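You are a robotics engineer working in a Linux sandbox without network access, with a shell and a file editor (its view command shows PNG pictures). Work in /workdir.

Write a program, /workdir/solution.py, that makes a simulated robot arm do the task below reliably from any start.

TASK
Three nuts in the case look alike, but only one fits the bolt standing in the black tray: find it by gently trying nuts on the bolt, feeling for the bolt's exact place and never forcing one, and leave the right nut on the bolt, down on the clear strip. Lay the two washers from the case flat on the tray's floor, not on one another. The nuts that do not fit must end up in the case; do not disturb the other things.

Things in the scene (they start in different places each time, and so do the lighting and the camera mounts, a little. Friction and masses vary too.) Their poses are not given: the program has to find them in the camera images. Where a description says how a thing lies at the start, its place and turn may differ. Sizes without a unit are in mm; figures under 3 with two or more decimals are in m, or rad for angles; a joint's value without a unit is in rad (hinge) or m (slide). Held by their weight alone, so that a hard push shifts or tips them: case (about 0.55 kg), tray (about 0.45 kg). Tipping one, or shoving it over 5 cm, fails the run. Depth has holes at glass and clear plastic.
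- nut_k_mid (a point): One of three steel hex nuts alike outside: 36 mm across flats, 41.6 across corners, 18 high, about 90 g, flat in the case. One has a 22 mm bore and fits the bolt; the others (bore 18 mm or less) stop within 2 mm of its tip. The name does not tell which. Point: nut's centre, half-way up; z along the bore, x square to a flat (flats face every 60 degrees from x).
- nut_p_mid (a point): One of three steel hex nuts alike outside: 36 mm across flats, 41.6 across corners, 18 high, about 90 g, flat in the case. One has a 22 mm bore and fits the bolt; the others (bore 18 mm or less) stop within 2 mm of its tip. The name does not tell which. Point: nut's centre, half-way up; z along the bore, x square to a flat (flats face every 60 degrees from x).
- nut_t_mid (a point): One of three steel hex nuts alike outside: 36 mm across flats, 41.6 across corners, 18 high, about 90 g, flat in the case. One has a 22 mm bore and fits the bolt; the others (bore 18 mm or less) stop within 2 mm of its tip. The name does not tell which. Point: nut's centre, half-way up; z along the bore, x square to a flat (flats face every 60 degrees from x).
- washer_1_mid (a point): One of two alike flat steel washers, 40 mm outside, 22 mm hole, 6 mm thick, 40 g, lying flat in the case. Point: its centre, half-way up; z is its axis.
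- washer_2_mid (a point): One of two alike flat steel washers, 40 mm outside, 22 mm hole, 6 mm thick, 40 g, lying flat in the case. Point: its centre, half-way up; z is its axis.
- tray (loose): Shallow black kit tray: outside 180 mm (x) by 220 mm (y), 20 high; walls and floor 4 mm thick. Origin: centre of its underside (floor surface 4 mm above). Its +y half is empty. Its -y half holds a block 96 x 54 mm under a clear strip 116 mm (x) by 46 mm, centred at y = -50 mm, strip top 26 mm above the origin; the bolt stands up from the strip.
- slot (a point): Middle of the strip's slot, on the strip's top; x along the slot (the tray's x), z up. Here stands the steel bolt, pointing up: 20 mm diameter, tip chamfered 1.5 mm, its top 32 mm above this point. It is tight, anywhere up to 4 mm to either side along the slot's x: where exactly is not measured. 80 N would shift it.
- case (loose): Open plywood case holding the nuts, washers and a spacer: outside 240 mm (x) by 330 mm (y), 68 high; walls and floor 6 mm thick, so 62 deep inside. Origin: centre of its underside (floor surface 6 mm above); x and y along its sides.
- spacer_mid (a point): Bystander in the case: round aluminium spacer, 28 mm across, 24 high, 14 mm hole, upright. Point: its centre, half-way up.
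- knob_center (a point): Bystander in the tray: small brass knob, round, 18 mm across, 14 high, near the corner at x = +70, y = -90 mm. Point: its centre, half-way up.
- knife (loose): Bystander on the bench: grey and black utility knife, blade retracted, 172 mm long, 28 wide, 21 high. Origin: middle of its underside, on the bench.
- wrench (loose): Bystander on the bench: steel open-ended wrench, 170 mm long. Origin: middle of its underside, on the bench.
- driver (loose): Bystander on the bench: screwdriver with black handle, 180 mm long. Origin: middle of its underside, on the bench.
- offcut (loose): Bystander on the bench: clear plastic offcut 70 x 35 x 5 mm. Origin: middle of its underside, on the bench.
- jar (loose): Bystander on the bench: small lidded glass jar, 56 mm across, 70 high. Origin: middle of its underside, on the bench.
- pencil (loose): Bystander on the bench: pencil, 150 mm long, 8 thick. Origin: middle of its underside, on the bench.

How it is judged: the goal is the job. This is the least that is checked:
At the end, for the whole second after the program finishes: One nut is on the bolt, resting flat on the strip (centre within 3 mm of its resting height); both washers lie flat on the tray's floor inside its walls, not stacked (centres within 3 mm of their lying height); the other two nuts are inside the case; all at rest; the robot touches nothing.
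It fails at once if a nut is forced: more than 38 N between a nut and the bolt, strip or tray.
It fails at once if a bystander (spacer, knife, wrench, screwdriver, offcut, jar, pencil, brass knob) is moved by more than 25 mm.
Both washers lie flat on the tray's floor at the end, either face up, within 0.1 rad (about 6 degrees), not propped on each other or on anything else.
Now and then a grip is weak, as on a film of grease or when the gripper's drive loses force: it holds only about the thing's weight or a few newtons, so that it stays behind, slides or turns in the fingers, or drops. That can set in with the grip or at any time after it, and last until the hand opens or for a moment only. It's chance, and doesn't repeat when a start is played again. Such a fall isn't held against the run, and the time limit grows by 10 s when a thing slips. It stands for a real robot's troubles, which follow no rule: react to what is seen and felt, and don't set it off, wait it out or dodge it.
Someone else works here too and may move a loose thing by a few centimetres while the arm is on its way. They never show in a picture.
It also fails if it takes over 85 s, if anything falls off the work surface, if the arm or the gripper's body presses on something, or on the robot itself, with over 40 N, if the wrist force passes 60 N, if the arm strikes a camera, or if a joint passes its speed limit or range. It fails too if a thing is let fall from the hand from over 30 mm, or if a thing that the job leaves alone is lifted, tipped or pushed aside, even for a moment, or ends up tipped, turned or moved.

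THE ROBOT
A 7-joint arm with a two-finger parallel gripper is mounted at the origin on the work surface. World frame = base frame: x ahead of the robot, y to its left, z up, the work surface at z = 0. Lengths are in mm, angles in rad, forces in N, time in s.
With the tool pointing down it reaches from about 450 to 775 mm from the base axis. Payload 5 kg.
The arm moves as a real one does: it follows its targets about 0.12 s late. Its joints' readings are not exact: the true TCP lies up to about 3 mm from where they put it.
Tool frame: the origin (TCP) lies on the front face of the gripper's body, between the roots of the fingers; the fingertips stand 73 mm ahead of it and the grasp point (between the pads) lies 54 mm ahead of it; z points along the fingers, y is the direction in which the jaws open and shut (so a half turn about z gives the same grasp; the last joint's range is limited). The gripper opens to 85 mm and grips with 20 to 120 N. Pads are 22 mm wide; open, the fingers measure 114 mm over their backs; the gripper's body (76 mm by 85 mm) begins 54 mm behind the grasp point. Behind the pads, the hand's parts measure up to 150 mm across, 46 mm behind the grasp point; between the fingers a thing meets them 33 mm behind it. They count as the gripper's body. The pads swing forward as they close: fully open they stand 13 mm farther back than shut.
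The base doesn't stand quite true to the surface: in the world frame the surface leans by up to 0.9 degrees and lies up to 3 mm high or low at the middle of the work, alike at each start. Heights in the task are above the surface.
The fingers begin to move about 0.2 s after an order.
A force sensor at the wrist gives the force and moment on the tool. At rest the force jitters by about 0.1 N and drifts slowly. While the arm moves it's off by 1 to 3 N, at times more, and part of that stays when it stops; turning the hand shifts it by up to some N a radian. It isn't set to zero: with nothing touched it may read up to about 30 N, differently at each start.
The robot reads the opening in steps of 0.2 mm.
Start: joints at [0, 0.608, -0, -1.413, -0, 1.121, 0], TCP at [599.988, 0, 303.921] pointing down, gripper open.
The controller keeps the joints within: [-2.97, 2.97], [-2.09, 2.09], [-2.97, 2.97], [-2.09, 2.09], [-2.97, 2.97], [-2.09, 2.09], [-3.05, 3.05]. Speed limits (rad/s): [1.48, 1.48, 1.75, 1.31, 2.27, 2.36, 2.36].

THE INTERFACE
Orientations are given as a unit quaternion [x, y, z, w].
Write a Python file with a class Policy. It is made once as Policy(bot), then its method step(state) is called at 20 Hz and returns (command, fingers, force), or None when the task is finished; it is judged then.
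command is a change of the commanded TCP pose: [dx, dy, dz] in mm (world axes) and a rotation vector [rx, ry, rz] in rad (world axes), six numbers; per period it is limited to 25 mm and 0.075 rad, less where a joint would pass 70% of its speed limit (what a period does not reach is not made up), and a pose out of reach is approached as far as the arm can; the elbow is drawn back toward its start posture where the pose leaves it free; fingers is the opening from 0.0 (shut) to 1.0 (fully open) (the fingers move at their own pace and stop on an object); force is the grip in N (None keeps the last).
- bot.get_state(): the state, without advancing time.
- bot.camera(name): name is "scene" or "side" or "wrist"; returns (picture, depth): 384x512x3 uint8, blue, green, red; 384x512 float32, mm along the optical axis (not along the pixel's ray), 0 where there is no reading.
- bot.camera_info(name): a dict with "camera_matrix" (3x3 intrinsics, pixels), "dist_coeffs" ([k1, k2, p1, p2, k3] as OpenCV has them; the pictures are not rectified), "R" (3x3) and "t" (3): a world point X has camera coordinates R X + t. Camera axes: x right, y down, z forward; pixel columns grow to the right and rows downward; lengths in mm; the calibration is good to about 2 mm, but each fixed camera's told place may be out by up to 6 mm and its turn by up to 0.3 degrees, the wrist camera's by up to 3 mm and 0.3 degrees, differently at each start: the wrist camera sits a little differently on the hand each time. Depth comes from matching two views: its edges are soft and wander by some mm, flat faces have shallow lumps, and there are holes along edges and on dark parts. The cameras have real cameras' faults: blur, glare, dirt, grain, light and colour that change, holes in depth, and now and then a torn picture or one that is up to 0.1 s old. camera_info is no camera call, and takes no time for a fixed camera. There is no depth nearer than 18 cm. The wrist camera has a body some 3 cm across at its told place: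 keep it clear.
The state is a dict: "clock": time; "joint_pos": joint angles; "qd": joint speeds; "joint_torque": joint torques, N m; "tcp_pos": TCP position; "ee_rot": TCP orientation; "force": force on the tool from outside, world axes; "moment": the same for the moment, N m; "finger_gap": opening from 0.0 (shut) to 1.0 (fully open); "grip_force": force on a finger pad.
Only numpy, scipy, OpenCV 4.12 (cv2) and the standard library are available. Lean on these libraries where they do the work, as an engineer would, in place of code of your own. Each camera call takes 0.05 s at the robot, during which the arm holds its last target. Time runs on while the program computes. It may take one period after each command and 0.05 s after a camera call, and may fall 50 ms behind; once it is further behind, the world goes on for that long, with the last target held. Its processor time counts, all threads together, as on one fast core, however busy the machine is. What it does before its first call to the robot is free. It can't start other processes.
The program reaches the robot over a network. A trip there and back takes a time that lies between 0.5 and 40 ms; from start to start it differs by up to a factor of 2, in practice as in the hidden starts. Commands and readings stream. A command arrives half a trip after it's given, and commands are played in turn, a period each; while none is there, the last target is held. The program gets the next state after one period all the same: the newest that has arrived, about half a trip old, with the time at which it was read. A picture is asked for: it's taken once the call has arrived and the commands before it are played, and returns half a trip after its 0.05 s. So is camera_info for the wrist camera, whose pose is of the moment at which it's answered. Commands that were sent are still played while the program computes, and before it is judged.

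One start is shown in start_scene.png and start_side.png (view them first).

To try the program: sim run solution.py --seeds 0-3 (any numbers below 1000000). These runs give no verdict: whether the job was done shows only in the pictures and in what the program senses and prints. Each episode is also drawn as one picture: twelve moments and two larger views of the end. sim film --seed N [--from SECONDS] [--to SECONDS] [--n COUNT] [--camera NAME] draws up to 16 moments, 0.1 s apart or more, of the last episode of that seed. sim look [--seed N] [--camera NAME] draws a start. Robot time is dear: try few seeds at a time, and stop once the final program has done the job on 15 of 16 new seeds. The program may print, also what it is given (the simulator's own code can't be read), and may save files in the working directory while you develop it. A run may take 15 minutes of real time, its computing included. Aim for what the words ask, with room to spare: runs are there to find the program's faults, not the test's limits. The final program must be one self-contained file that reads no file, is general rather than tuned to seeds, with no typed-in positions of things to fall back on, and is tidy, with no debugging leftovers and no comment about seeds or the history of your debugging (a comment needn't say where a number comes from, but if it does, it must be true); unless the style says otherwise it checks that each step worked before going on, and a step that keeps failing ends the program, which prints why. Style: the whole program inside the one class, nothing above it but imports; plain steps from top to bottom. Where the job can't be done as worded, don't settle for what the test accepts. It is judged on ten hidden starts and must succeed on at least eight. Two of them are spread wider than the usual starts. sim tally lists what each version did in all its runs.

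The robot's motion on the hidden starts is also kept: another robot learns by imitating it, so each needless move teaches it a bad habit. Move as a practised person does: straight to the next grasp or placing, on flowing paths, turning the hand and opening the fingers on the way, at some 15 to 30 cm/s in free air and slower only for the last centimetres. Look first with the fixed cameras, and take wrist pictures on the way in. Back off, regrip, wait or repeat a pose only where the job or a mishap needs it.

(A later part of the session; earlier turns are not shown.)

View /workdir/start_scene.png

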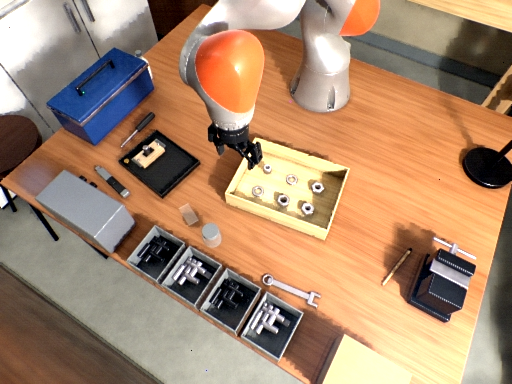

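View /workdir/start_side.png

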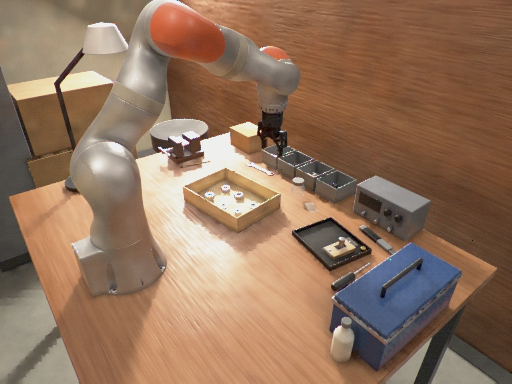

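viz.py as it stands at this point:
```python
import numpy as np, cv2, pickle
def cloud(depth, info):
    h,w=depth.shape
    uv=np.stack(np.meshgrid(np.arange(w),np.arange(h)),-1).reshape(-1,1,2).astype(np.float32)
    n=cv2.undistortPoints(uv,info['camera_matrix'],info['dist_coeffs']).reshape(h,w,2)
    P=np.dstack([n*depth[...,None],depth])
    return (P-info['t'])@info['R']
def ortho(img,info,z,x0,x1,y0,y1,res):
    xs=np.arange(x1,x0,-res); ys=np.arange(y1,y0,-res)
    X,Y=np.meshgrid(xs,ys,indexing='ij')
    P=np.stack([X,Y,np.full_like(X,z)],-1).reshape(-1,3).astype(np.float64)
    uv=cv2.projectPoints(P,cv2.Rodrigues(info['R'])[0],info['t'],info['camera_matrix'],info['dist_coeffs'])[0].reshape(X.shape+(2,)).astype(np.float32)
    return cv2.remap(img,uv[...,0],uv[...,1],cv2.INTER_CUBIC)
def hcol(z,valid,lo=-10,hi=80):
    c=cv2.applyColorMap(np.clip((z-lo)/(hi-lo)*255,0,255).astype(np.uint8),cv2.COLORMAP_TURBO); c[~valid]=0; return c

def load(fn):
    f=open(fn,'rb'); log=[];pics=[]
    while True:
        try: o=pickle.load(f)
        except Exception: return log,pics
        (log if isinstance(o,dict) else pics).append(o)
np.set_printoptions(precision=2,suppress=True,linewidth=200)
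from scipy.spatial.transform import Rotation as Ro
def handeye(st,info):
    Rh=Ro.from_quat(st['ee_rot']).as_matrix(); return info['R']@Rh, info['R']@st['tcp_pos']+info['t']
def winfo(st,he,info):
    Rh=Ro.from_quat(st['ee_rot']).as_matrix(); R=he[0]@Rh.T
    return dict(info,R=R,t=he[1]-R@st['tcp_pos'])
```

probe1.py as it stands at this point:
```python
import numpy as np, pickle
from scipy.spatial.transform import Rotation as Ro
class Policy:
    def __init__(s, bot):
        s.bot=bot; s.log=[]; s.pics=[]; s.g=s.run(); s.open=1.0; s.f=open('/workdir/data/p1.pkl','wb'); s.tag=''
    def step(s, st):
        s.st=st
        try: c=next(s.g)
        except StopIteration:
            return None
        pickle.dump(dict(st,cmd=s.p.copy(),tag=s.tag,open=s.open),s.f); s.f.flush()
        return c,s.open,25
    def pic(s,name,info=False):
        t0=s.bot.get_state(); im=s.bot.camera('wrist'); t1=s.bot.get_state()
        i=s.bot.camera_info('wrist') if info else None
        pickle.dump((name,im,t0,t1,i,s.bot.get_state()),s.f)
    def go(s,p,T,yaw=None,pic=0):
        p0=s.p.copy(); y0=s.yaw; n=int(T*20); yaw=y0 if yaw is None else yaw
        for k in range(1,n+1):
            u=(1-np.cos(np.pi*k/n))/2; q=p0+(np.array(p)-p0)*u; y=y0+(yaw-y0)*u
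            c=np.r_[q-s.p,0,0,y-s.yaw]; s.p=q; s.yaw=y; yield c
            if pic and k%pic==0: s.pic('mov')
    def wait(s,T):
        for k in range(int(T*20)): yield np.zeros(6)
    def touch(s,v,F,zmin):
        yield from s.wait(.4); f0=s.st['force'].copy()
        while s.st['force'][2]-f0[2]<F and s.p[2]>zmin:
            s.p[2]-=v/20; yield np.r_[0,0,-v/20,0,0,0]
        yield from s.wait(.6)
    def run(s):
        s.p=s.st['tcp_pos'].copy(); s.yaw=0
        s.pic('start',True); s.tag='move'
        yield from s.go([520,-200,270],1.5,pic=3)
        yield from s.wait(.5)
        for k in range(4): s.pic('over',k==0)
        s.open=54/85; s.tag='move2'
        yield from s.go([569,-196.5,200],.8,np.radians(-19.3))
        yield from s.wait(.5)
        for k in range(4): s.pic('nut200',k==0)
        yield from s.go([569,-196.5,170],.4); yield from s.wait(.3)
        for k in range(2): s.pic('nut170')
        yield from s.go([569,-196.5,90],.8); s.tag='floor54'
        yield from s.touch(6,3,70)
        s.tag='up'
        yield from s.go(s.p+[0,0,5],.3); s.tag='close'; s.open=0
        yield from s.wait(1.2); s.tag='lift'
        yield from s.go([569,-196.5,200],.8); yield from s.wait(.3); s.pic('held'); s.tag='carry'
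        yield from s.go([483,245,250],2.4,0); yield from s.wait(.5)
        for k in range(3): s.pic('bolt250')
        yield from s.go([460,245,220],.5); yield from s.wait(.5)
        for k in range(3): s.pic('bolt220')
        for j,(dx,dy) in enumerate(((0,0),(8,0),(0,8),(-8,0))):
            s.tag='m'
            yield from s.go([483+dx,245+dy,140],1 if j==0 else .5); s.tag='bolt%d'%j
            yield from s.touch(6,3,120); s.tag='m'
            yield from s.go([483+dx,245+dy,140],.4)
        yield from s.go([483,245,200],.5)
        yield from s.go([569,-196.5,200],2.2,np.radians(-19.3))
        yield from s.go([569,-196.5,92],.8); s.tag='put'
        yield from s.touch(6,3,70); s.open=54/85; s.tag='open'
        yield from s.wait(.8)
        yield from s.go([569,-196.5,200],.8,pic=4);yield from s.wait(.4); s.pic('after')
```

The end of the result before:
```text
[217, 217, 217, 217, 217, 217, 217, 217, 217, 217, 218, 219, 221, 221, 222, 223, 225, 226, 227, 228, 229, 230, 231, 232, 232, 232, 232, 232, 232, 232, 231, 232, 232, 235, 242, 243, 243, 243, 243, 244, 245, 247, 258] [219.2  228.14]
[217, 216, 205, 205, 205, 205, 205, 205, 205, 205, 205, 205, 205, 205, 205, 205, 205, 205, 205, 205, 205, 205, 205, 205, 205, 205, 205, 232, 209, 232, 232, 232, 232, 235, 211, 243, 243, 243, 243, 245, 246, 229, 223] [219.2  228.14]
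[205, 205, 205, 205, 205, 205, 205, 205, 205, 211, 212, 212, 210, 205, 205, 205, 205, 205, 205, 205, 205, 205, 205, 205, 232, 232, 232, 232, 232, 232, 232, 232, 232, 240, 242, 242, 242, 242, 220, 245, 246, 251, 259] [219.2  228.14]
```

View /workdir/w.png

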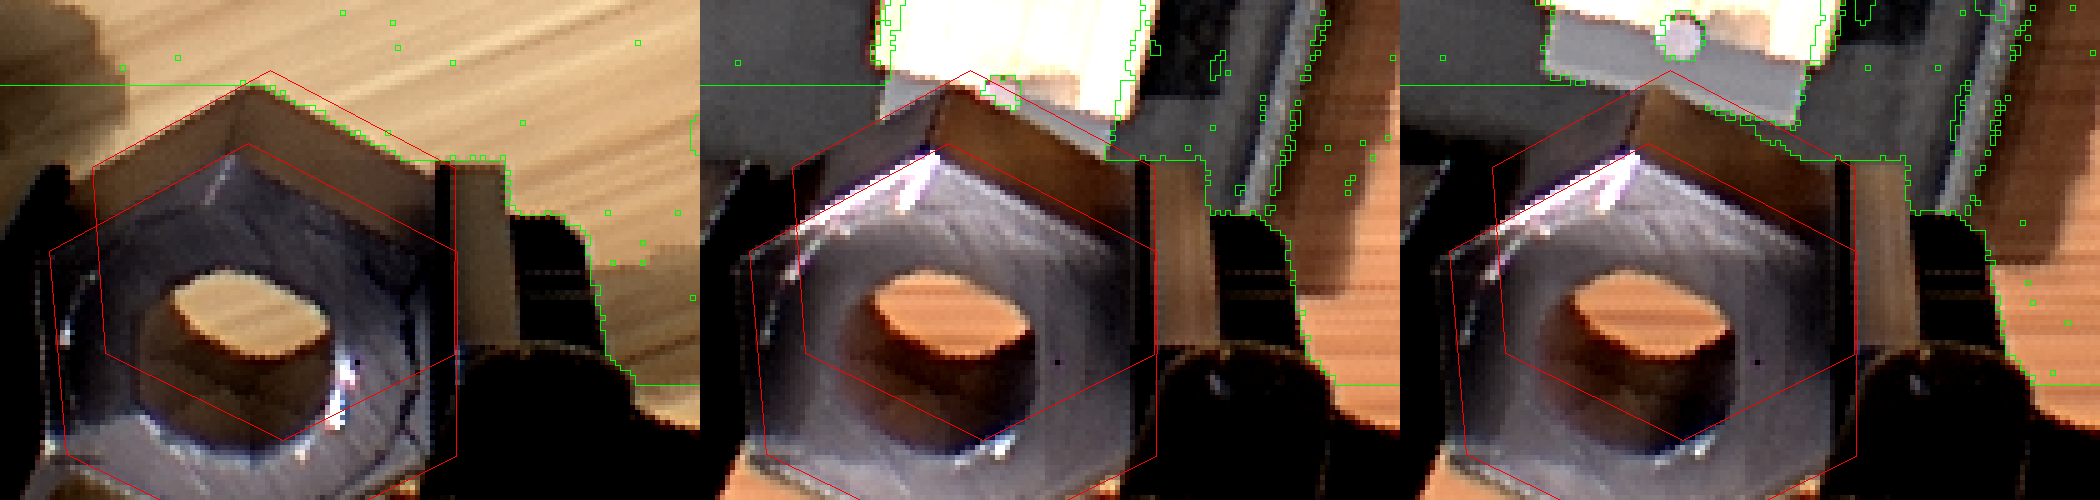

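```bash
cd /workdir; cat > solution.py <<'E'
from collections import deque
from types import SimpleNamespace

import cv2
import numpy as np
from scipy.optimize import least_squares, linear_sum_assignment
from scipy.spatial.transform import Rotation


class Policy:
    """Lays two washers in the tray, then tries nuts on the bolt until one goes down.

    The job is a generator that yields one command per period. The hand always points
    down, so a pose is [x, y, z, yaw]. Units are mm, rad, N and s. A "height" is measured
    from the bench, a "z" in the world frame. All seeing is done in depth pictures.
    """

    PERIOD = 0.05

    # The things
    CASE = SimpleNamespace(size=np.array([240, 330]), wall=6, seen_at=(35, 76))
    TRAY = SimpleNamespace(size=np.array([180, 220]), wall=4, seen_at=(10, 25))
    WASHER = SimpleNamespace(name="washer", count=2, width=40, thick=6)
    NUT = SimpleNamespace(name="nut", count=3, width=36, thick=18)
    SLOT = np.array([0, -50])      # in the tray's frame
    STRIP_TOP = 26
    BOLT_TOP = 58

    # The hand
    FULL_OPENING = 85
    OPENING = 56                   # around a part
    GRIP = 20                      # light, so that a part slides before it is forced
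    SENSOR_BEHIND_TCP = 157

    # Heights of the TCP
    CLEAR_HEIGHT = 150             # from here up the fingers pass over the case's rim
    PART_VIEW = 170                # lowest at which the camera sees the part below the hand
    BOLT_VIEW = 215                # the same for the bolt, past a held nut
    WIDE_VIEW = 260

    # Speeds and forces
    TRAVEL_SPEED = 280
    LIFT_SPEED = 220
    TURN_SPEED = 0.8
    SLIDE_SPEED = 30               # nut going down the bolt
    FLOOR_CREEP = 6                # contact is stiff: some 40 N per mm
    BOLT_CREEP = 4
    TOUCH_FORCE = 3
    BUMP_FORCE = 12

    # The height map of the bench
    MAP_CORNER = np.array([100, -700])
    MAP_SIZE = np.array([840, 1400])
    CELL = 2

    class Mishap(Exception):
        """A step went wrong and may be tried again."""

    class Failure(Exception):
        """The job cannot go on."""

    def __init__(self, bot):
        self.bot = bot
        self.state = bot.get_state()
        self.command = self.hand_pose()
        self.queue = np.zeros((0, 4))              # pose changes still to be sent
        self.sent = deque(maxlen=9)                # latest commanded poses
        self.wrenches = deque(maxlen=9)            # latest forces and moments
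        self.opening = self.FULL_OPENING
        self.case = self.tray = None               # [x, y, yaw]
        self.map = np.zeros(self.MAP_SIZE // self.CELL, np.float32)
        self.parts = []
        self.held = None
        self.fitted = None
        self.reach_error = None                    # felt minus seen z of a floor
        self.side_errors = []                      # where the camera sees the jaws' middle
        self.script = self.job()

    def step(self, state):
        self.state = state
        try:
            dx, dy, dz, turn = next(self.script)
        except StopIteration:
            return None
        except self.Failure as why:
            print(f"Stopped: {why}")
            return None
        return [dx, dy, dz, 0, 0, turn], self.opening / self.FULL_OPENING, self.GRIP

    # ---------------------------------------------------------------- the job

    def job(self):
        self.find_case_and_tray()
        yield from self.find_parts_in_case()

        # The washers go first: handling them calibrates the camera for the bolt.
        while washer := self.loose_washer():
            yield from self.handle(washer, self.lay_washer)

        while not self.fitted:
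            yield from self.handle(self.likeliest_nut(), self.try_nut)

        # Put right whatever a mishap has left out of place.
        while nut := self.stray_nut():
            yield from self.handle(nut, self.put_back)
        while washer := self.loose_washer():
            yield from self.handle(washer, self.lay_washer)

        yield from self.finish_moving()
        print("Done: the nut is down on the strip and both washers lie in the tray.")

    def handle(self, part, place):
        """One attempt at picking a part up and placing it."""
        part.attempts += 1
        if part.attempts > 4:
            raise self.Failure(f"a {part.kind.name} is not in its place after four attempts")
        try:
            if not self.held:
                yield from self.pick(part)
            yield from place(part)
        except self.Mishap as why:
            print(f"{self.state['clock']:.1f} s: {why}")
            if part.lost:
                yield from self.search_for(part)

    def loose_washer(self):
        loose = [p for p in self.parts if p.kind is self.WASHER and not self.lies_in_tray(p)]
        return self.held or min(loose, default=None,
                                key=lambda p: np.linalg.norm(p.xy - self.command[:2]))

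    def likeliest_nut(self):
        """The look of the bores only sets the order; the trial on the bolt decides."""
        nuts = [p for p in self.parts if p.kind is self.NUT]
        return self.held or max(nuts, key=lambda p: np.median(p.bores) - 3 * p.refusals)

    def stray_nut(self):
        stray = [p for p in self.parts if p.kind is self.NUT and p is not self.fitted
                 and not self.inside(self.case, self.CASE, p.xy)]
        return self.held or next(iter(stray), None)

    def lies_in_tray(self, washer):
        return (self.inside(self.tray, self.TRAY, washer.xy, 12) and washer.tilt < 0.07
                and washer.top < self.TRAY.wall + self.WASHER.thick + 2.5)

    # ---------------------------------------------------------------- the steps

    def find_case_and_tray(self):
        """Finds the bench, the case and the tray with the fixed cameras."""
        self.wrist = self.bot.camera_info("wrist")
        self.wrist_rays = self.rays(self.wrist)
        hand = Rotation.from_quat(self.state["ee_rot"]).as_matrix()
        self.mount_turn = self.wrist["R"] @ hand
        self.mount_shift = self.wrist["R"] @ self.state["tcp_pos"] + self.wrist["t"]

        for _ in range(3):
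            clouds, planes = [], []
            for name in ("scene", "side"):
                info = self.bot.camera_info(name)
                depth = self.bot.camera(name)[1]
                points = self.cloud(depth, self.rays(info), info["R"], info["t"])
                planes.append(self.fit_plane(points[::15], (12, 6, 3)))
                points[:, 2] -= self.plane_z(planes[-1], points[:, :2])
                clouds.append(points[points[:, 2] < 100])
            points = np.vstack(clouds)
            self.lean = np.mean(planes, axis=0)[:2]
            self.case = self.fit_box(points, self.CASE)
            self.tray = None if self.case is None else self.fit_tray(points)
            if self.tray is not None:
                self.trust(self.take_picture())
                return
        raise self.Failure("the fixed cameras do not show the case and the tray")

    def find_parts_in_case(self):
        """Heads for the case and looks into it on the way; looks on if a part is hidden."""
        self.opening = self.OPENING
        for offset in ((-10, 0), (-50, 0), (-10, 70), (-10, -70)):
            spot = self.to_world(self.case, np.array(offset))
            self.travel(spot, self.tray_yaw(), self.WIDE_VIEW)
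            yield from self.move_until(lambda: self.distance_to(spot) < (10 if self.parts else 120))
            self.look()
            if len(self.parts) == self.WASHER.count + self.NUT.count:
                return
        raise self.Failure("the case does not show three nuts and two washers")

    def pick(self, part):
        self.opening = self.OPENING
        yaw = self.grasp_yaw(part, self.tray_yaw())
        for _ in range(4):
            aim = self.hand_over(part.xy, yaw)
            view = yield from self.come_over(aim, yaw, self.PART_VIEW + max(part.top - 24, 0))
            yaw = self.grasp_yaw(part, yaw)
            if part.view is view and self.is_near(part.xy, yaw):
                break
        else:
            part.lost = True
            raise self.Mishap(f"the {part.kind.name} is not where it was")

        # The pads swing forward as they close, so the hand stands higher than at first touch.
        base = self.plane_z(view.plane, part.xy) + part.top - part.kind.thick
        open_reach, shut_reach = self.reach(self.OPENING), self.reach(part.kind.width)
        self.glide(xy=self.hand_over(part.xy, yaw), yaw=yaw)
        if part.kind is self.WASHER:
            doubt = 7 if self.reach_error is None else 3.5
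            expected = base + open_reach + (self.reach_error or 0)
            touch = yield from self.feel_down(expected + doubt, expected - doubt, self.FLOOR_CREEP)
            if touch is None or touch > expected + doubt:
                raise self.Mishap("the fingers did not reach the floor beside the washer")
            self.reach_error = touch - base - open_reach
            self.jump_to(touch + shut_reach - open_reach + 0.7)
        else:
            self.glide(z=base + shut_reach + self.reach_error + 3)
            yield from self.move_until(lambda: len(self.queue) < 2)

        self.opening = 0
        yield from self.wait_until(lambda: self.gap() < part.kind.width + 2
                                   and self.state["grip_force"] > self.GRIP / 2, 0.8)
        if abs(self.gap() - part.kind.width) > 3:
            yield from self.let_go()
            raise self.Mishap(f"the fingers did not close on the {part.kind.name}")
        self.held = part
        self.hang = self.state["tcp_pos"][2] - base        # from the TCP to the part's underside
        self.ahead = self.to_local(self.hand_pose()[[0, 1, 3]], part.xy)[0]
        if self.inside(self.case, self.CASE, part.xy, 50):
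            part.home = part.xy

    def lay_washer(self, washer):
        spots = np.array([(x, y) for x in range(-40, 41, 10) for y in (35, 45, 55)])
        spot = self.washer_spot(spots)
        view = yield from self.come_over_tray(lambda view: self.washer_spot(spots), spot,
                                              self.PART_VIEW)
        floor = self.plane_z(view.plane, self.goal()[:2]) + self.TRAY.wall
        view = yield from self.set_down(floor, 5)
        if not self.lies_in_tray(washer):
            raise self.Mishap("the washer does not lie flat in the tray")

        # The jaws had centred the washer, so any side offset seen now is the camera's error.
        side = self.to_local(view.pose[[0, 1, 3]], washer.xy)[1]
        if abs(side) < 5:
            self.side_errors.append(side)

    def try_nut(self, nut):
        """Tries the held nut on the bolt: leaves it on the strip, or takes it back."""
        slot = self.to_world(self.tray, self.SLOT)
        view = yield from self.come_over_tray(self.find_bolt, slot, self.BOLT_VIEW)
        bolt = self.find_bolt(view)
        tip = self.plane_z(view.plane, bolt) + self.BOLT_TOP + self.hang
        seat = tip - (self.BOLT_TOP - self.STRIP_TOP)
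        doubt = 3.5 + self.slip_in_fingers(view)

        entered = yield from self.feel_for_bolt(tip, doubt)
        if entered:
            touch = yield from self.feel_down(seat + doubt, seat - 4, self.BOLT_CREEP,
                                              self.SLIDE_SPEED)
            entered = touch is None or touch < tip - 12
        if not entered:
            print(f"{self.state['clock']:.1f} s: this nut does not go on the bolt")
            nut.refusals += 1
            self.glide(z=tip + 20)
            yield from self.put_back(nut)
            return

        yield from self.let_go()
        view = yield from self.rise_and_look(self.BOLT_VIEW - 15)
        if self.nut_is_seated(view, bolt):
            self.fitted = nut
        else:
            nut.lost = nut.view is not view
            raise self.Mishap("the nut is not down on the strip")

    def feel_for_bolt(self, tip, doubt):
        """Lowers the nut over the bolt's tip, stepping toward each contact that is felt.

        If the contact keeps changing sides, the nut is centred and its bore is too small.
        """
        start, last_way, reversals = tip + doubt, np.zeros(2), 0
        for _ in range(7):
            touch = yield from self.feel_down(start, tip - 4, self.BOLT_CREEP)
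            if touch is None:
                return True
            way = yield from self.way_to_contact(touch)
            reversals += way @ last_way < -0.3
            if reversals == 2:
                break
            last_way, start = way, touch + 1
            self.jump_to(start)
            self.glide(xy=self.command[:2] + 1.5 * way, delay=1)
            yield from self.wait_until(lambda: not len(self.queue), 1)
        return False

    def way_to_contact(self, touch):
        """Rests on the contact for a moment and gives its direction from the nut's axis."""
        self.jump_to(touch - 0.25)
        yield from self.wait_until(lambda: False, 0.3)
        wrench = np.mean(list(self.wrenches)[-3:], axis=0) - self.unloaded
        force, moment = wrench[:3], 1000 * wrench[3:]
        if np.linalg.norm(force[:2]) > 0.6 * force[2]:
            way = force[:2]                        # the bolt rubs the side of the bore
        else:
            way = np.array([-moment[1], moment[0]]) - (self.SENSOR_BEHIND_TCP + self.hang) * force[:2]
        return way / max(np.linalg.norm(way), 1e-6)

    def put_back(self, nut):
        """Sets the held nut down on free floor in the case, near where it came from."""
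        yaw = self.tray_yaw()
        spot = self.nut_spot(nut, yaw)
        for _ in range(3):
            view = yield from self.come_over(spot, yaw, self.PART_VIEW)
            spot = self.nut_spot(nut, yaw)
            if self.is_near(spot, yaw):
                break
        self.glide(xy=spot)
        floor = self.plane_z(view.plane, spot) + self.CASE.wall
        yield from self.set_down(floor, 4 + self.slip_in_fingers(view))

    def set_down(self, floor, doubt):
        """Lowers the held part until it is felt on the floor, lets go and looks at it."""
        part, expected = self.held, floor + self.hang
        touch = yield from self.feel_down(expected + doubt, expected - 5, self.FLOOR_CREEP)
        if touch is not None and touch > expected + 20:
            raise self.Mishap(f"something is in the way of the {part.kind.name}")
        yield from self.let_go()
        view = yield from self.rise_and_look(self.CLEAR_HEIGHT + part.kind.thick)
        if part.view is not view:
            part.lost = True
            raise self.Mishap(f"the {part.kind.name} is not seen where it was set down")
        return view

    def let_go(self):
        if self.held:
            self.held.xy = self.command[:2].copy()
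        self.held, self.opening = None, self.OPENING
        yield from self.wait_until(lambda: self.gap() > self.OPENING - 14, 0.8)

    def rise_and_look(self, height):
        here = self.command[:2]
        self.glide(z=self.bench_z(here) + height + 60)
        yield from self.move_until(lambda: self.state["tcp_pos"][2] > self.bench_z(here) + height)
        return self.look()

    def search_for(self, part):
        """Looks for a lost part below the hand, then in the tray and case, then all around."""
        self.opening = self.OPENING
        here = self.goal()[:2]
        around = [here + step for step in ((-120, 0), (0, 200), (120, 0), (0, -200))]
        for spot in [here, here, self.tray[:2], self.case[:2]] + around:
            view = yield from self.come_over(spot, self.goal()[3], self.WIDE_VIEW)
            if not part.lost:
                return
            if part.kind is self.NUT and not self.fitted:
                bolt = self.find_bolt(view)
                if bolt is not None and self.nut_is_seated(view, bolt):
                    part.lost, self.fitted = False, part
                    return
        raise self.Failure(f"a lost {part.kind.name} is nowhere to be seen lying flat")

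    # ---------------------------------------------------------------- choosing poses

    def tray_yaw(self):
        """The hand's yaw that has the jaws open along the tray's y."""
        return (self.tray[2] + np.pi / 2) % np.pi - np.pi / 2

    def grasp_yaw(self, part, preferred):
        """The yaw nearest the preferred one that leaves room for the fingers."""
        if part.kind is self.NUT:
            yaws = part.corner + np.pi / 3 * np.arange(-2, 3)
        else:
            yaws = preferred + np.pi / 12 * np.arange(-6, 7)
        base = part.top - part.kind.thick
        return max(yaws[abs(yaws) < 2], key=lambda yaw: min(self.room(part.xy, yaw, base, 25), 8)
                   - 3 * abs(yaw - preferred))

    def washer_spot(self, spots):
        """The spot on the tray's empty half that is best clear of the other washer."""
        spots = self.to_world(self.tray, spots)
        others = [p.xy for p in self.parts if p is not self.held]
        free = np.linalg.norm(spots[:, None] - others, axis=2).min(axis=1)
        preferred = self.to_world(self.tray, np.array([40, 45]))
        return spots[np.argmax(np.minimum(free, 75) - 0.1 * np.linalg.norm(spots - preferred, axis=1))]

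    def nut_spot(self, nut, yaw):
        steps = 15 * np.mgrid[-3:4, -3:4].reshape(2, -1).T
        spots = [nut.home + step for step in steps
                 if self.inside(self.case, self.CASE, nut.home + step, 40)]
        return max(spots, key=lambda spot: min(self.room(spot, yaw, self.CASE.wall, 0), 8)
                   - 0.05 * np.linalg.norm(spot - nut.home))

    def room(self, xy, yaw, base, skip):
        """Gap between the mapped things and the open hand, standing at height base over xy.

        Things within skip of xy do not count; with no skip, the held part needs room too.
        """
        low = np.maximum((xy - 80 - self.MAP_CORNER) // self.CELL, 0).astype(int)
        patch = self.map[low[0]:low[0] + 160 // self.CELL, low[1]:low[1] + 160 // self.CELL] - base
        cells = np.argwhere(patch > 3.5)
        up = patch[patch > 3.5]
        local = abs(self.to_local(np.r_[xy, yaw], (cells + low + 0.5) * self.CELL + self.MAP_CORNER))
        radius = np.hypot(*local.T)
        gaps = np.maximum(local[:, 0] - np.interp(up, (25, 40), (12, 19)),
                          local[:, 1] - self.OPENING / 2 - np.interp(up, (20, 65), (15, 35)))
        if not skip:
            gaps = np.minimum(gaps, radius - 21)
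        return gaps[radius > skip].min(initial=50)

    def hand_over(self, xy, yaw):
        """Where the hand has the jaws' middle, or the held part, over a spot that was seen."""
        side = np.mean(self.side_errors) if self.side_errors else 0
        ahead = self.ahead if self.held else 0
        return self.to_world(np.r_[xy, yaw], -np.array([ahead, side]))

    @staticmethod
    def reach(opening):
        """How far the fingertips stand ahead of the TCP: they swing on a 57 mm link."""
        return 16.6 + np.sqrt(56.7 ** 2 - (opening / 2 - 5.5) ** 2)

    # ---------------------------------------------------------------- moving

    def come_over(self, xy, yaw, height):
        """Arrives over a spot and looks at it while the hand is still coming down."""
        for _ in range(self.travel(xy, yaw, height) + 2):
            yield from self.tick()
        view = self.look()
        if abs(view.level - self.level) > 2.5:     # an old picture shows the bench too low
            yield from self.finish_moving()
            view = self.look()
        self.trust(view)
        return view

    def come_over_tray(self, find_spot, spot, height):
        """Brings the held part over a spot on the tray, following the tray if it was moved."""
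        for _ in range(4):
            yaw = self.tray_yaw()
            view = yield from self.come_over(self.hand_over(spot, yaw), yaw, height)
            tray = self.fit_tray(view.points, self.tray)
            if tray is None:
                height += 30
                continue
            spot = self.to_world(tray, self.to_local(self.tray, spot))
            self.tray = tray
            found = find_spot(view)
            if found is not None:
                spot = found
                if self.is_near(spot, self.tray_yaw()):
                    self.glide(xy=self.hand_over(spot, yaw))
                    return view
        raise self.Failure("the wrist camera does not show the tray and its bolt")

    def travel(self, xy, yaw, height):
        """Queues one arc: up, across and down. Gives the periods until it is across."""
        xy = xy * np.clip(np.linalg.norm(xy), 415, 775) / np.linalg.norm(xy)
        bench = self.bench_z(xy)
        top = bench + height + min(15 + 0.15 * np.linalg.norm(xy - self.goal()[:2]), 45)
        if self.goal()[2] < top:
            self.glide(z=top)
        zs = self.command[2] + np.cumsum(self.queue[:, 2])
        delay = int(np.sum(zs < bench + self.CLEAR_HEIGHT - 15))
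        self.glide(xy=xy, yaw=yaw, delay=delay)
        across = max(np.flatnonzero(self.queue[:, [0, 1, 3]].any(axis=1)), default=0) + 1
        drop = len(self.profile(self.goal()[2] - bench - height, self.LIFT_SPEED / 2))
        across = max(across, len(zs), drop - 5)
        self.glide(z=bench + height, speed=self.LIFT_SPEED / 2, delay=across + 5 - drop)
        return across

    def glide(self, xy=None, z=None, yaw=None, speed=None, delay=0):
        """Adds a smooth move to those under way, so that one blends into the next."""
        goal = self.goal()
        change = np.zeros(4)
        change[:2] = 0 if xy is None else xy - goal[:2]
        change[2] = 0 if z is None else z - goal[2]
        change[3] = 0 if yaw is None else yaw - goal[3]
        speed = speed or (self.LIFT_SPEED if xy is None else self.TRAVEL_SPEED)
        outward = abs(change[:2] @ goal[:2]) / np.linalg.norm(goal[:2])    # the elbow is slow
        length = max(np.linalg.norm(change[:3]), 1.4 * outward, abs(change[3]) * speed / self.TURN_SPEED)
        self.enqueue(np.outer(self.profile(length, speed), change), delay)

    def profile(self, length, speed):
        """Share of a move done in each period: it eases in, cruises and eases out."""
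        ease = int(np.clip(np.sqrt(abs(length)), 2, 8))
        cruise = max(int(np.ceil(abs(length) / speed / self.PERIOD)), ease // 2 + 1)
        shares = np.convolve(np.ones(cruise), np.hanning(ease + 2)[1:-1])
        return shares / shares.sum()

    def enqueue(self, changes, delay=0):
        end = delay + len(changes)
        self.queue = np.pad(self.queue, ((0, max(end - len(self.queue), 0)), (0, 0)))
        self.queue[delay:end] += changes

    def jump_to(self, z):
        """Drops all queued motion and sets the height at once, to unload a contact."""
        self.queue = np.array([[0, 0, z - self.command[2], 0]])

    def feel_down(self, slow_from, lowest, creep, speed=None):
        """Goes down, creeping from slow_from on. Gives the z of the touch, or None."""
        if self.goal()[2] > slow_from:
            self.glide(z=slow_from, speed=speed)
        self.unloaded = np.median(self.wrenches, axis=0)
        while self.state["tcp_pos"][2] > lowest:
            if len(self.queue) < 2:
                self.enqueue([[0, 0, -creep * self.PERIOD, 0]])
            yield from self.tick()
            z = self.state["tcp_pos"][2]
            push = self.wrenches[-1][2] - self.unloaded[2]
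            fast = z > slow_from + 8 and not speed
            if push > (self.BUMP_FORCE if fast else self.TOUCH_FORCE):
                self.jump_to(z + (3 if fast else 0.5))
                return z
            if push < 1 or fast:
                self.unloaded = np.median(self.wrenches, axis=0)
        return None

    def move_until(self, done):
        """Plays the queued motion until done() or its end; backs off if it bumps."""
        while len(self.queue) and not done():
            yield from self.tick()
            if self.wrenches[-1][2] - np.median(self.wrenches, axis=0)[2] > self.BUMP_FORCE:
                self.jump_to(self.state["tcp_pos"][2] + 5)
                raise self.Mishap("the hand bumped into something")

    def wait_until(self, done, seconds):
        for _ in range(round(seconds / self.PERIOD)):
            if done():
                return
            yield from self.tick()

    def finish_moving(self):
        yield from self.wait_until(lambda: False, (len(self.queue) + 3) * self.PERIOD)

    def tick(self):
        """Sends one period's command, then checks the grip and the arm's following."""
        change = self.queue[0] if len(self.queue) else np.zeros(4)
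        self.queue = self.queue[1:]
        self.command = self.command + change
        self.sent.append(self.command)
        yield change
        self.wrenches.append(np.r_[self.state["force"], self.state["moment"]])

        if self.held and self.gap() < self.held.kind.width - 4:
            part, self.held, part.lost = self.held, None, True
            self.queue = np.outer(np.linspace(0.85, 0.1, 5), change)
            raise self.Mishap(f"the {part.kind.name} slipped from the fingers")

        # The controller does not make up for motion that it had to cut short.
        error = self.hand_pose() - self.command
        lost = error * (np.ptp(self.sent, axis=0) == 0) * (abs(error) > (1, 1, 1.5, 0.01))
        if lost.any() and len(self.sent) == self.sent.maxlen:
            self.command = self.command + lost
            self.enqueue(np.outer(self.profile(np.linalg.norm(lost), 50), -lost))

    def goal(self):
        return self.command + self.queue.sum(axis=0)

    def hand_pose(self):
        tool_x = Rotation.from_quat(self.state["ee_rot"]).as_matrix()[:, 0]
        return np.r_[self.state["tcp_pos"], np.arctan2(tool_x[1], tool_x[0])]

    def gap(self):
        return self.state["finger_gap"] * self.FULL_OPENING

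    def distance_to(self, xy):
        return np.linalg.norm(xy - self.state["tcp_pos"][:2])

    def is_near(self, xy, yaw):
        return self.distance_to(xy) < 15 and abs(yaw - self.command[3]) < 0.2

    # ---------------------------------------------------------------- seeing

    def take_picture(self):
        """A wrist picture as points [x, y, height], with the bench plane that it shows."""
        before = self.bot.get_state()
        depth = self.bot.camera("wrist")[1]
        after = self.bot.get_state()
        late = np.clip(1 - 0.053 / max(after["clock"] - before["clock"], 1e-3), 0, 1)
        tcp = (1 - late) * before["tcp_pos"] + late * after["tcp_pos"]
        hand = Rotation.from_quat([before["ee_rot"], after["ee_rot"]]).mean([1 - late, late]).as_matrix()
        turn = self.mount_turn @ hand.T
        points = self.cloud(depth, self.wrist_rays, turn, self.mount_shift - turn @ tcp)

        bench = points[::37].copy()
        bench[:, 2] -= self.CASE.wall * self.inside(self.case, self.CASE, bench[:, :2])
        bench[:, 2] -= self.TRAY.wall * self.inside(self.tray, self.TRAY, bench[:, :2])
        plane = self.fit_plane(bench, (5, 3, 1.5))
        points[:, 2] -= self.plane_z(plane, points[:, :2])
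        return SimpleNamespace(depth=depth, points=points, plane=plane,
                               pose=np.r_[tcp, np.arctan2(hand[1, 0], hand[0, 0])],
                               level=self.plane_z(plane, tcp[:2]) - self.lean @ tcp[:2])

    def trust(self, view):
        self.level = view.level

    def bench_z(self, xy):
        return self.level + self.lean @ xy

    def look(self):
        """Takes a wrist picture and brings the map and the known parts up to date."""
        view = self.take_picture()
        heights = self.top_view(view.points, self.CELL)
        self.map = np.where(np.isfinite(heights), heights, self.map)
        found = [self.measure_part(view.points, xy) for xy in self.ring_places(heights)]
        for kind in (self.WASHER, self.NUT):
            self.recognise([f for f in found if f and f.kind is kind], kind, view)
        return view

    def recognise(self, found, kind, view):
        """Matches sightings to known parts. One left over is a lost part or a new one."""
        parts = [p for p in self.parts if p.kind is kind]
        known = [p for p in parts if not p.lost and p is not self.held and p is not self.fitted]
        cost = np.array([[np.linalg.norm(f.xy - p.xy) + 6 * abs(f.bore - np.median(p.bores))
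                          for p in known] for f in found]).reshape(len(found), len(known))
        pairs = zip(*linear_sum_assignment(np.minimum(cost, 65) ** 2))
        matches = {i: known[j] for i, j in pairs if cost[i, j] < 65}
        for i, sighting in enumerate(found):
            part = matches.get(i) or next((p for p in parts if p.lost), None)
            if not part and len(parts) < kind.count and self.inside(self.case, self.CASE, sighting.xy):
                part = SimpleNamespace(bores=[], attempts=0, refusals=0, home=sighting.xy)
                parts.append(part)
                self.parts.append(part)
            if part:
                vars(part).update(vars(sighting), view=view, lost=False)
                part.bores.append(sighting.bore)

    def ring_places(self, heights):
        """Places where a ring of the parts' size stands out from the floor around it."""
        left, top, width, depth = cv2.boundingRect(np.isfinite(heights).astype(np.uint8))
        heights = heights[top:top + depth, left:left + width]
        seen = np.isfinite(heights)
        floor = cv2.morphologyEx(np.where(seen, heights, 200), cv2.MORPH_OPEN, np.ones((27, 27)))
        raised = (heights - floor > 3.5).astype(np.float32)
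        radius = self.CELL * np.hypot(*np.mgrid[-14:15, -14:15])
        ring, around = abs(radius - 15) <= 2.5, abs(radius - 26) <= 2
        score = cv2.filter2D(raised, -1, ring / ring.sum() - around / around.sum())
        score = cv2.GaussianBlur(score, (0, 0), 1)
        peaks = np.argwhere((score > 0.45) & (score == cv2.dilate(score, np.ones((15, 15)))))
        return (peaks + (top + 0.5, left + 0.5)) * self.CELL + self.MAP_CORNER

    def measure_part(self, points, xy):
        """Measures the nut or washer at a place from its top face; None if it is neither."""
        points = self.near(points, xy, 30)
        radius = np.linalg.norm(points[:, :2] - xy, axis=1)
        ring, around = points[abs(radius - 14.5) < 2], points[radius > 24]
        if len(ring) < 40 or len(around) < 40:
            return None
        plane = self.fit_plane(ring, (6, 2.5, 1.5))
        face = points[abs(points[:, 2] - self.plane_z(plane, points[:, :2])) < 2, :2]
        outer = self.fit_outline(face, xy, 24, 1)
        inner = outer and self.fit_outline(face, outer.xy, 24, -1)
        if not inner or not 17.5 < outer.radius < 21.5 or not 5.5 < inner.radius < 13:
            return None
        top = self.plane_z(plane, outer.xy)
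        thick = top - np.percentile(around[:, 2], 25)
        kind = self.NUT if thick > 12 and abs(outer.sixfold) > 0.45 else self.WASHER
        if kind is self.WASHER and (outer.radius < 18.8 or inner.radius < 9.5):
            return None
        return SimpleNamespace(kind=kind, xy=(outer.xy + inner.xy) / 2, top=top, bore=2 * inner.radius,
                               tilt=np.hypot(*plane[:2]), corner=np.angle(outer.sixfold) / 6)

    def find_bolt(self, view):
        """The axis of the bolt, from the outline of its tip; None if it is not seen."""
        points = self.near(view.points, self.to_world(self.tray, self.SLOT), 22)
        tip = points[abs(points[:, 2] - self.BOLT_TOP + 1) < 4, :2]
        outline = len(tip) > 40 and self.fit_outline(tip, tip.mean(axis=0), 14, 1)
        return outline.xy if outline and 8 < outline.radius < 11.5 else None

    def nut_is_seated(self, view, bolt):
        points = self.near(view.points, bolt, 18)
        ring = points[abs(np.linalg.norm(points[:, :2] - bolt, axis=1) - 15) < 2, 2]
        return np.sum(abs(ring - self.STRIP_TOP - self.NUT.thick) < 2.5) > max(60, len(ring) / 2)

    def slip_in_fingers(self, view):
        """How far the held nut may have slid or turned, from its outline in the picture.

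        The nut is too near to have depth, and its front corner shades the row to its left.
        """
        corner = self.mount_turn @ (self.ahead + 19.8, 0, self.hang) + self.mount_shift
        column, row = (self.wrist["camera_matrix"] @ corner)[:2] / corner[2]
        first = int(row) - 20
        shade = view.depth[first:first + 35, int(column) - 38:int(column) - 8]
        lit = np.flatnonzero(np.count_nonzero(shade, axis=1) > 2)
        rows_off = abs(first + max(lit, default=0) + 0.5 - row)
        return np.clip(1.5 * (rows_off - 1.5), 0, 14)

    def fit_tray(self, points, before=None):
        """The tray's pose, turned so that the bolt stands in its -y half."""
        low = points[points[:, 2] > self.TRAY.seen_at[0]]
        tray = self.fit_box(low[~self.inside(self.case, self.CASE, low[:, :2], 0)], self.TRAY, before)
        if tray is None or before is not None:
            return tray
        high = points[points[:, 2] > self.STRIP_TOP]
        return max((tray, tray + (0, 0, np.pi)),
                   key=lambda pose: len(self.near(high, self.to_world(pose, self.SLOT), 25)))

    def fit_box(self, points, box, before=None):
        """The pose of a box from its walls, anywhere or near an earlier pose; or None."""
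        cell, half = 4, (box.size - box.wall) / 2
        heights = self.top_view(points, cell)
        walls = ((heights > box.seen_at[0]) & (heights < box.seen_at[1])).astype(np.float32)
        span = int(np.hypot(*half) / cell) + 5
        low, yaws = np.zeros(2, int), np.radians(np.arange(-90, 90, 4))
        if before is not None:
            low = np.maximum((before[:2] - self.MAP_CORNER) // cell - span - 18, 0).astype(int)
            walls = walls[low[0]:low[0] + 2 * span + 37, low[1]:low[1] + 2 * span + 37]
            yaws = before[2] + np.radians(np.arange(-20, 21, 4))

        def off_wall(pose, xy):
            return np.max(abs(self.to_local(pose, xy)) - half, axis=-1)

        grid = cell * np.mgrid[-span:span + 1, -span:span + 1].transpose(1, 2, 0)
        best, pose = 0, None
        for yaw in yaws:
            pattern = np.interp(abs(off_wall((0, 0, yaw), grid)), (3, 10, 16, 20), (1, -0.5, -0.5, 0))
            scores = cv2.matchTemplate(walls, pattern.astype(np.float32), cv2.TM_CCORR)
            _, score, _, place = cv2.minMaxLoc(scores)
            if score > best:
                best, pose = score, np.r_[(low + place[::-1] + span + 0.5) * cell + self.MAP_CORNER, yaw]
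        if best < half.sum() / cell:               # less than a quarter of the way round
            return None
        xy = (np.argwhere(walls) + low + 0.5) * cell + self.MAP_CORNER
        xy = xy[abs(off_wall(pose, xy)) < 9]
        return least_squares(off_wall, pose, args=(xy,), loss="soft_l1", f_scale=2,
                             x_scale=(1, 1, 0.01), max_nfev=8).x

    # ---------------------------------------------------------------- geometry

    @staticmethod
    def rays(info):
        pixels = np.mgrid[:384, :512][::-1].reshape(2, -1).T.astype(np.float32)
        flat = cv2.undistortPoints(pixels[:, None], info["camera_matrix"], info["dist_coeffs"])
        return cv2.convertPointsToHomogeneous(flat)[:, 0]

    def cloud(self, depth, rays, turn, shift):
        """World points of a depth picture that lie over the map, near the bench."""
        depth = depth.reshape(-1, 1)
        points = cv2.transform((rays * depth)[:, None], np.c_[turn.T, -turn.T @ shift])[:, 0]
        within = cv2.inRange(points[:, None], np.r_[self.MAP_CORNER + 1.0, -40],
                             np.r_[self.MAP_CORNER + self.MAP_SIZE - 1.0, 150])
        return points.compress(((within > 0) & (depth > 0))[:, 0], axis=0)

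    def top_view(self, points, cell):
        """The greatest height in each cell of the map; minus infinity where none is seen."""
        rows, columns = self.MAP_SIZE // cell
        i, j = (((points[:, k] - float(self.MAP_CORNER[k])) / cell).astype(int) for k in (0, 1))
        heights = np.full(rows * columns, -np.inf, np.float32)
        np.maximum.at(heights, i * columns + j, points[:, 2])
        return heights.reshape(rows, columns)

    @staticmethod
    def near(points, xy, reach):
        x, y = map(float, xy)
        return points[(abs(points[:, 0] - x) < reach) & (abs(points[:, 1] - y) < reach)]

    @staticmethod
    def fit_plane(points, tolerances):
        """[a, b, c] of z = a x + b y + c through most of the points."""
        terms = np.c_[points[:, :2], np.ones(len(points))]
        plane = np.array([0, 0, np.median(points[:, 2])])
        for tolerance in tolerances:
            close = abs(points[:, 2] - terms @ plane) < tolerance
            if close.sum() > 10:
                plane = np.linalg.lstsq(terms[close], points[close, 2])[0]
        return plane

    @staticmethod
    def plane_z(plane, xy):
        return float(plane[0]) * xy[..., 0] + float(plane[1]) * xy[..., 1] + float(plane[2])

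    @staticmethod
    def fit_outline(face, xy, limit, side):
        """Fits the outer (side 1) or inner (side -1) edge of a face; None if it is ragged.

        The edge is a circle with a sixfold ripple, which is what a hexagon adds to it.
        """
        sectors = 36 if side > 0 and limit > 20 else 18
        for _ in range(2):
            spokes = (face - xy) @ (1, 1j)
            spokes = spokes[abs(spokes) < limit]
            spokes = spokes[np.argsort(-side * abs(spokes))]
            edge = spokes[np.unique(np.angle(spokes) // (2 * np.pi / sectors), return_index=True)[1]]
            angle = np.angle(edge)
            terms = np.c_[np.ones(len(edge)), np.cos(angle), np.sin(angle), np.cos(6 * angle), np.sin(6 * angle)]
            good = np.ones(len(edge), bool)
            for tolerance in (2.5, 1.5, 1.2):
                fit = np.linalg.lstsq(terms[good], abs(edge[good]))[0]
                good = abs(terms @ fit - abs(edge)) < tolerance
            xy = xy + fit[1:3]
        if good.sum() < 0.65 * sectors:
            return None
        return SimpleNamespace(xy=xy, radius=fit[0], sixfold=fit[3] + 1j * fit[4])

    @staticmethod
    def to_world(pose, xy):
        cos, sin = np.cos(pose[2]), np.sin(pose[2])
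        return xy @ np.array([[cos, sin], [-sin, cos]]) + pose[:2]

    @staticmethod
    def to_local(pose, xy):
        cos, sin = np.cos(pose[2]), np.sin(pose[2])
        return (xy - pose[:2]) @ np.array([[cos, -sin], [sin, cos]])

    def inside(self, pose, box, xy, margin=0):
        return np.all(abs(self.to_local(pose, xy)) < box.size / 2 - margin, axis=-1)
E
cat > off.py <<'E'
from viz import *
import time, solution
cv2.setNumThreads(1)
class Bot:
    def __init__(s,d): s.d=d; s.st=d['st']
    def get_state(s): return s.st
    def camera(s,n): return s.d[n][0]
    def camera_info(s,n): return s.d[n][1]
def show(found):
    for f in found:
        if f: print('   ',f.kind.name,f.xy,'top %.1f bore %.1f tilt %.3f corner %.1f'%(f.top,f.bore,f.tilt,np.degrees(f.corner)))
        else: print('    None')
if __name__=='__main__':
  for k in range(8):
    d=pickle.load(open(f'data/s{k}.pkl','rb')); p=solution.Policy(Bot(d))
    t=time.process_time(); p.find_case_and_tray(); t1=time.process_time()
    v=p.look(); t2=time.process_time(); tr=p.fit_tray(v.points,p.tray); t3=time.process_time()
    print(k,p.case*[1,1,57.3],p.tray*[1,1,57.3],tr if tr is None else tr*[1,1,57.3],p.find_bolt(v),p.to_world(p.tray,p.SLOT),np.degrees(p.lean),np.degrees(v.plane[:2]),round(p.level,1),'t',np.array([t1-t,t2-t1,t3-t2])*1000)
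    show([p.measure_part(v.points,xy) for xy in p.ring_places(p.top_view(v.points,2))])
  log,pics=load('data/p1.pkl'); d=pickle.load(open(f'data/s3.pkl','rb')); b=Bot(d); p=solution.Policy(b); p.find_case_and_tray()
  for q in pics[11:28]:
    b.st=q[2]; d['wrist']=(q[1],None); t=time.process_time(); v=p.look(); t=time.process_time()-t
    p.ahead=-.9;p.hang=70.9
    print(q[0],round(v.level,2),np.degrees(v.plane[:2]),round(t*1000),p.find_bolt(v),p.fit_tray(v.points,p.tray),p.slip_in_fingers(v))
    show([f for f in p.parts if f.view is v])
E
OMP_NUM_THREADS=1 OPENBLAS_NUM_THREADS=1 python3 off.py
```

```text
0 [518.42 174.16  -8.92] [ 587.26 -182.59    9.95] [ 594.6  -185.64    9.55] [ 607.79 -233.18] [ 595.9  -231.84] [-0.61  0.05] [-0.46 -0.19] 8.6 t [226.75  35.4   19.62]
    washer [466.92  89.45] top 11.8 bore 22.8 tilt 0.005 corner 15.2
    nut [557.59  83.76] top 24.2 bore 23.1 tilt 0.009 corner 17.8
    nut [566.27 165.65] top 24.3 bore 18.5 tilt 0.010 corner 22.4
    nut [576.73 250.94] top 24.2 bore 16.7 tilt 0.013 corner -23.7
    None
    None
    None
    None
1 [ 486.71 -190.21    6.88] [557.6  330.74  -3.35] [555.17 331.34  -3.3 ] None [554.68 280.82] [-0.4  -0.06] [-0.46 -0.36] 6.9 t [190.8   26.96  13.93]
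    nut [ 446.02 -195.18] top 23.9 bore 22.3 tilt 0.015 corner -7.2
    washer [ 457.82 -280.32] top 11.9 bore 21.1 tilt 0.011 corner -21.5
    washer [522.06 -91.72] top 11.7 bore 21.9 tilt 0.005 corner 20.8
    nut [ 535.15 -183.88] top 24.2 bore 19.3 tilt 0.012 corner -25.6
    nut [ 547.59 -268.25] top 24.0 bore 18.2 tilt 0.009 corner -3.8
    None
    None
    None
    None
2 [435.17 305.2   -6.48] [ 442.41 -245.51  -17.83] [ 439.63 -255.21  -17.38] [ 427.11 -302.09] [ 427.1  -293.11] [-0.29  0.11] [-0.37 -0.56] 3.8 t [199.09  20.02  14.82]
    None
    None
    None
3 [ 523.14 -193.83    1.73] [494.91 293.26 -14.27] [493.33 292.26 -13.07] None [482.58 244.8 ] [-0.32 -0.28] [-0.46 -0.31] 6.4 t [177.43  26.51  13.93]
    None
    nut [ 487.04 -279.69] top 24.1 bore 22.5 tilt 0.009 corner -22.2
    None
    nut [ 564.85 -105.56] top 24.2 bore 18.2 tilt 0.024 corner -4.0
    nut [ 569.24 -196.44] top 24.4 bore 19.4 tilt 0.012 corner -21.3
    washer [ 572.23 -278.73] top 11.8 bore 22.0 tilt 0.013 corner -7.9
    None
    None
    None
4 [535.19 102.71  -6.67] [ 552.93 -241.33  -13.17] [ 560.32 -245.15  -12.5 ] [ 550.8  -289.91] [ 541.55 -290.01] [-0.53 -0.01] [-0.47 -0.36] 4.8 t [224.9   30.93  12.95]
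    nut [494.79 107.16] top 24.3 bore 22.7 tilt 0.007 corner 22.2
    None
    nut [574.91  13.25] top 24.3 bore 18.6 tilt 0.018 corner -13.2
    None
    washer [592.89 185.71] top 11.9 bore 22.0 tilt 0.014 corner -26.1
    None
    None
    None
5 [ 461.76 -162.42   -3.02] [612.78 196.58 -18.  ] [616.97 196.18 -17.8 ] [606.52 147.04] [597.33 149.02] [-0.39 -0.09] [-0.37 -0.46] 5.0 t [165.61  21.62  12.77]
    washer [ 507.24 -248.77] top 11.6 bore 22.4 tilt 0.018 corner -24.7
    washer [ 515.22 -169.31] top 11.8 bore 21.9 tilt 0.013 corner -1.7
    None
    None
    None
    None
    None
    None
6 [538.46 153.27  -2.04] [ 633.2  -199.44   -6.75] [ 632.92 -201.75   -6.13] [ 625.82 -249.93] [ 627.32 -249.09] [-0.21 -0.18] [-0.46 -0.33] 6.6 t [170.    23.61  12.81]
    nut [491.71  65.74] top 23.9 bore 22.9 tilt 0.014 corner -29.4
    washer [573.91  63.62] top 11.7 bore 22.7 tilt 0.019 corner 7.2
    washer [580.12 145.99] top 11.8 bore 22.0 tilt 0.011 corner 7.3
    nut [581.73 234.83] top 24.2 bore 18.3 tilt 0.007 corner 13.4
    None
    None
    None
    None
7 [ 493.54 -150.92   -5.37] [560.82 263.21  13.  ] [563.52 260.28  13.14] [574.89 210.51] [572.07 214.5 ] [-0.46 -0.07] [-0.55 -0.49] 7.1 t [169.88  26.7   14.66]
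    nut [ 450.67 -240.72] top 24.2 bore 18.5 tilt 0.011 corner -18.1
    nut [ 538.52 -244.01] top 23.9 bore 22.3 tilt 0.007 corner 26.5
    washer [ 544.33 -163.01] top 12.0 bore 22.7 tilt 0.016 corner 14.2
    nut [552.37 -76.38] top 24.2 bore 17.4 tilt 0.021 corner 7.9
    None
    None
    None
    None
    None
    None
over 5.94 [-0.59 -0.3 ] 21 None None 14.0
    washer [ 474.29 -110.87] top 12.1 bore 22.6 tilt 0.014 corner 29.2
    washer [ 569.84 -278.22] top 12.0 bore 22.2 tilt 0.001 corner 12.1
    nut [ 484.7  -279.19] top 24.1 bore 22.7 tilt 0.006 corner -22.1
    nut [ 561.83 -105.62] top 24.2 bore 17.3 tilt 0.008 corner -3.8
    nut [ 566.55 -196.51] top 24.4 bore 18.5 tilt 0.017 corner -20.4
over 6.0 [-0.57 -0.31] 21 None None 14.0
    washer [ 474.53 -111.11] top 11.9 bore 22.5 tilt 0.009 corner 22.7
    washer [ 569.88 -278.32] top 11.9 bore 22.5 tilt 0.013 corner 11.0
    nut [ 484.47 -279.16] top 24.0 bore 22.2 tilt 0.009 corner -23.6
    nut [ 561.84 -105.71] top 24.2 bore 17.1 tilt 0.016 corner -2.2
    nut [ 566.6  -196.56] top 24.3 bore 18.3 tilt 0.012 corner -19.8
over 6.02 [-0.58 -0.3 ] 22 None None 14.0
    washer [ 474.65 -111.02] top 12.0 bore 22.8 tilt 0.012 corner 23.3
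    washer [ 569.55 -278.14] top 11.9 bore 22.5 tilt 0.003 corner 3.9
    nut [ 484.59 -279.28] top 24.1 bore 22.7 tilt 0.007 corner -23.5
    nut [ 561.71 -105.72] top 24.1 bore 17.1 tilt 0.006 corner -3.2
    nut [ 566.35 -196.65] top 24.3 bore 18.4 tilt 0.004 corner -19.3
over 6.03 [-0.57 -0.31] 23 None None 14.0
    washer [ 474.48 -110.94] top 11.9 bore 22.5 tilt 0.011 corner 17.8
    washer [ 569.75 -278.12] top 11.9 bore 22.1 tilt 0.004 corner 15.8
    nut [ 484.65 -279.33] top 24.0 bore 22.9 tilt 0.025 corner -22.4
    nut [ 561.88 -105.64] top 24.2 bore 17.4 tilt 0.011 corner -4.3
    nut [ 566.66 -196.66] top 24.2 bore 18.1 tilt 0.006 corner -18.1
nut200 6.03 [-0.49 -0.26] 16 None None 14.0
    washer [ 570.4  -278.94] top 11.9 bore 22.3 tilt 0.002 corner 4.7
    nut [ 485.11 -280.14] top 24.2 bore 21.9 tilt 0.005 corner -24.9
    nut [ 567.44 -197.19] top 24.3 bore 18.5 tilt 0.004 corner -22.0
nut200 6.04 [-0.51 -0.26] 17 None None 14.0
    washer [ 570.56 -278.97] top 11.9 bore 22.1 tilt 0.007 corner 10.5
    nut [ 485.37 -280.12] top 24.1 bore 22.0 tilt 0.011 corner -22.0
    nut [ 567.33 -197.18] top 24.4 bore 18.6 tilt 0.008 corner -20.5
nut200 6.09 [-0.51 -0.25] 16 None None 14.0
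    washer [ 570.42 -278.83] top 11.9 bore 22.3 tilt 0.010 corner 11.7
    nut [ 485.25 -280.05] top 24.1 bore 21.7 tilt 0.006 corner -25.8
    nut [ 567.46 -197.21] top 24.2 bore 18.2 tilt 0.007 corner -21.1
nut200 6.02 [-0.51 -0.26] 17 None None 14.0
    washer [ 570.54 -278.97] top 11.9 bore 22.3 tilt 0.007 corner 23.3
    nut [ 485.23 -279.98] top 24.2 bore 22.2 tilt 0.002 corner -23.5
    nut [ 567.47 -197.21] top 24.3 bore 18.4 tilt 0.017 corner -18.8
nut170 6.05 [-0.51 -0.25] 14 None None 14.0
    washer [ 570.71 -278.84] top 11.9 bore 22.0 tilt 0.003 corner 10.5
    nut [ 485.35 -280.29] top 24.0 bore 21.9 tilt 0.007 corner -23.4
    nut [ 567.36 -197.14] top 24.3 bore 18.3 tilt 0.001 corner -20.1
nut170 6.05 [-0.5  -0.24] 14 None None 14.0
    washer [ 570.67 -278.7 ] top 11.9 bore 22.1 tilt 0.001 corner 14.5
    nut [ 485.3  -280.38] top 24.0 bore 21.5 tilt 0.006 corner -23.6
    nut [ 567.35 -197.15] top 24.2 bore 18.4 tilt 0.007 corner -19.2
held 6.02 [-0.49 -0.29] 15 None None 0.0
    washer [ 570.43 -279.13] top 11.8 bore 22.2 tilt 0.013 corner 7.6
    nut [ 485.14 -280.27] top 24.1 bore 22.0 tilt 0.005 corner -22.0
bolt250 7.19 [-0.33 -0.17] 13 [483.97 245.59] [498.03 293.45  -0.23] 0.0
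bolt250 7.18 [-0.34 -0.18] 13 [483.96 245.57] [497.69 293.37  -0.23] 0.0
bolt250 7.19 [-0.34 -0.16] 14 [484.04 245.6 ] [497.71 293.24  -0.23] 0.0
bolt220 7.21 [-0.36 -0.14] 11 [483.97 245.84] [497.73 293.46  -0.23] 0.0
bolt220 7.18 [-0.35 -0.14] 12 [483.84 245.9 ] [497.81 293.6   -0.23] 0.0
bolt220 7.18 [-0.32 -0.15] 11 [484.19 246.06] [497.87 293.52  -0.23] 0.0
```

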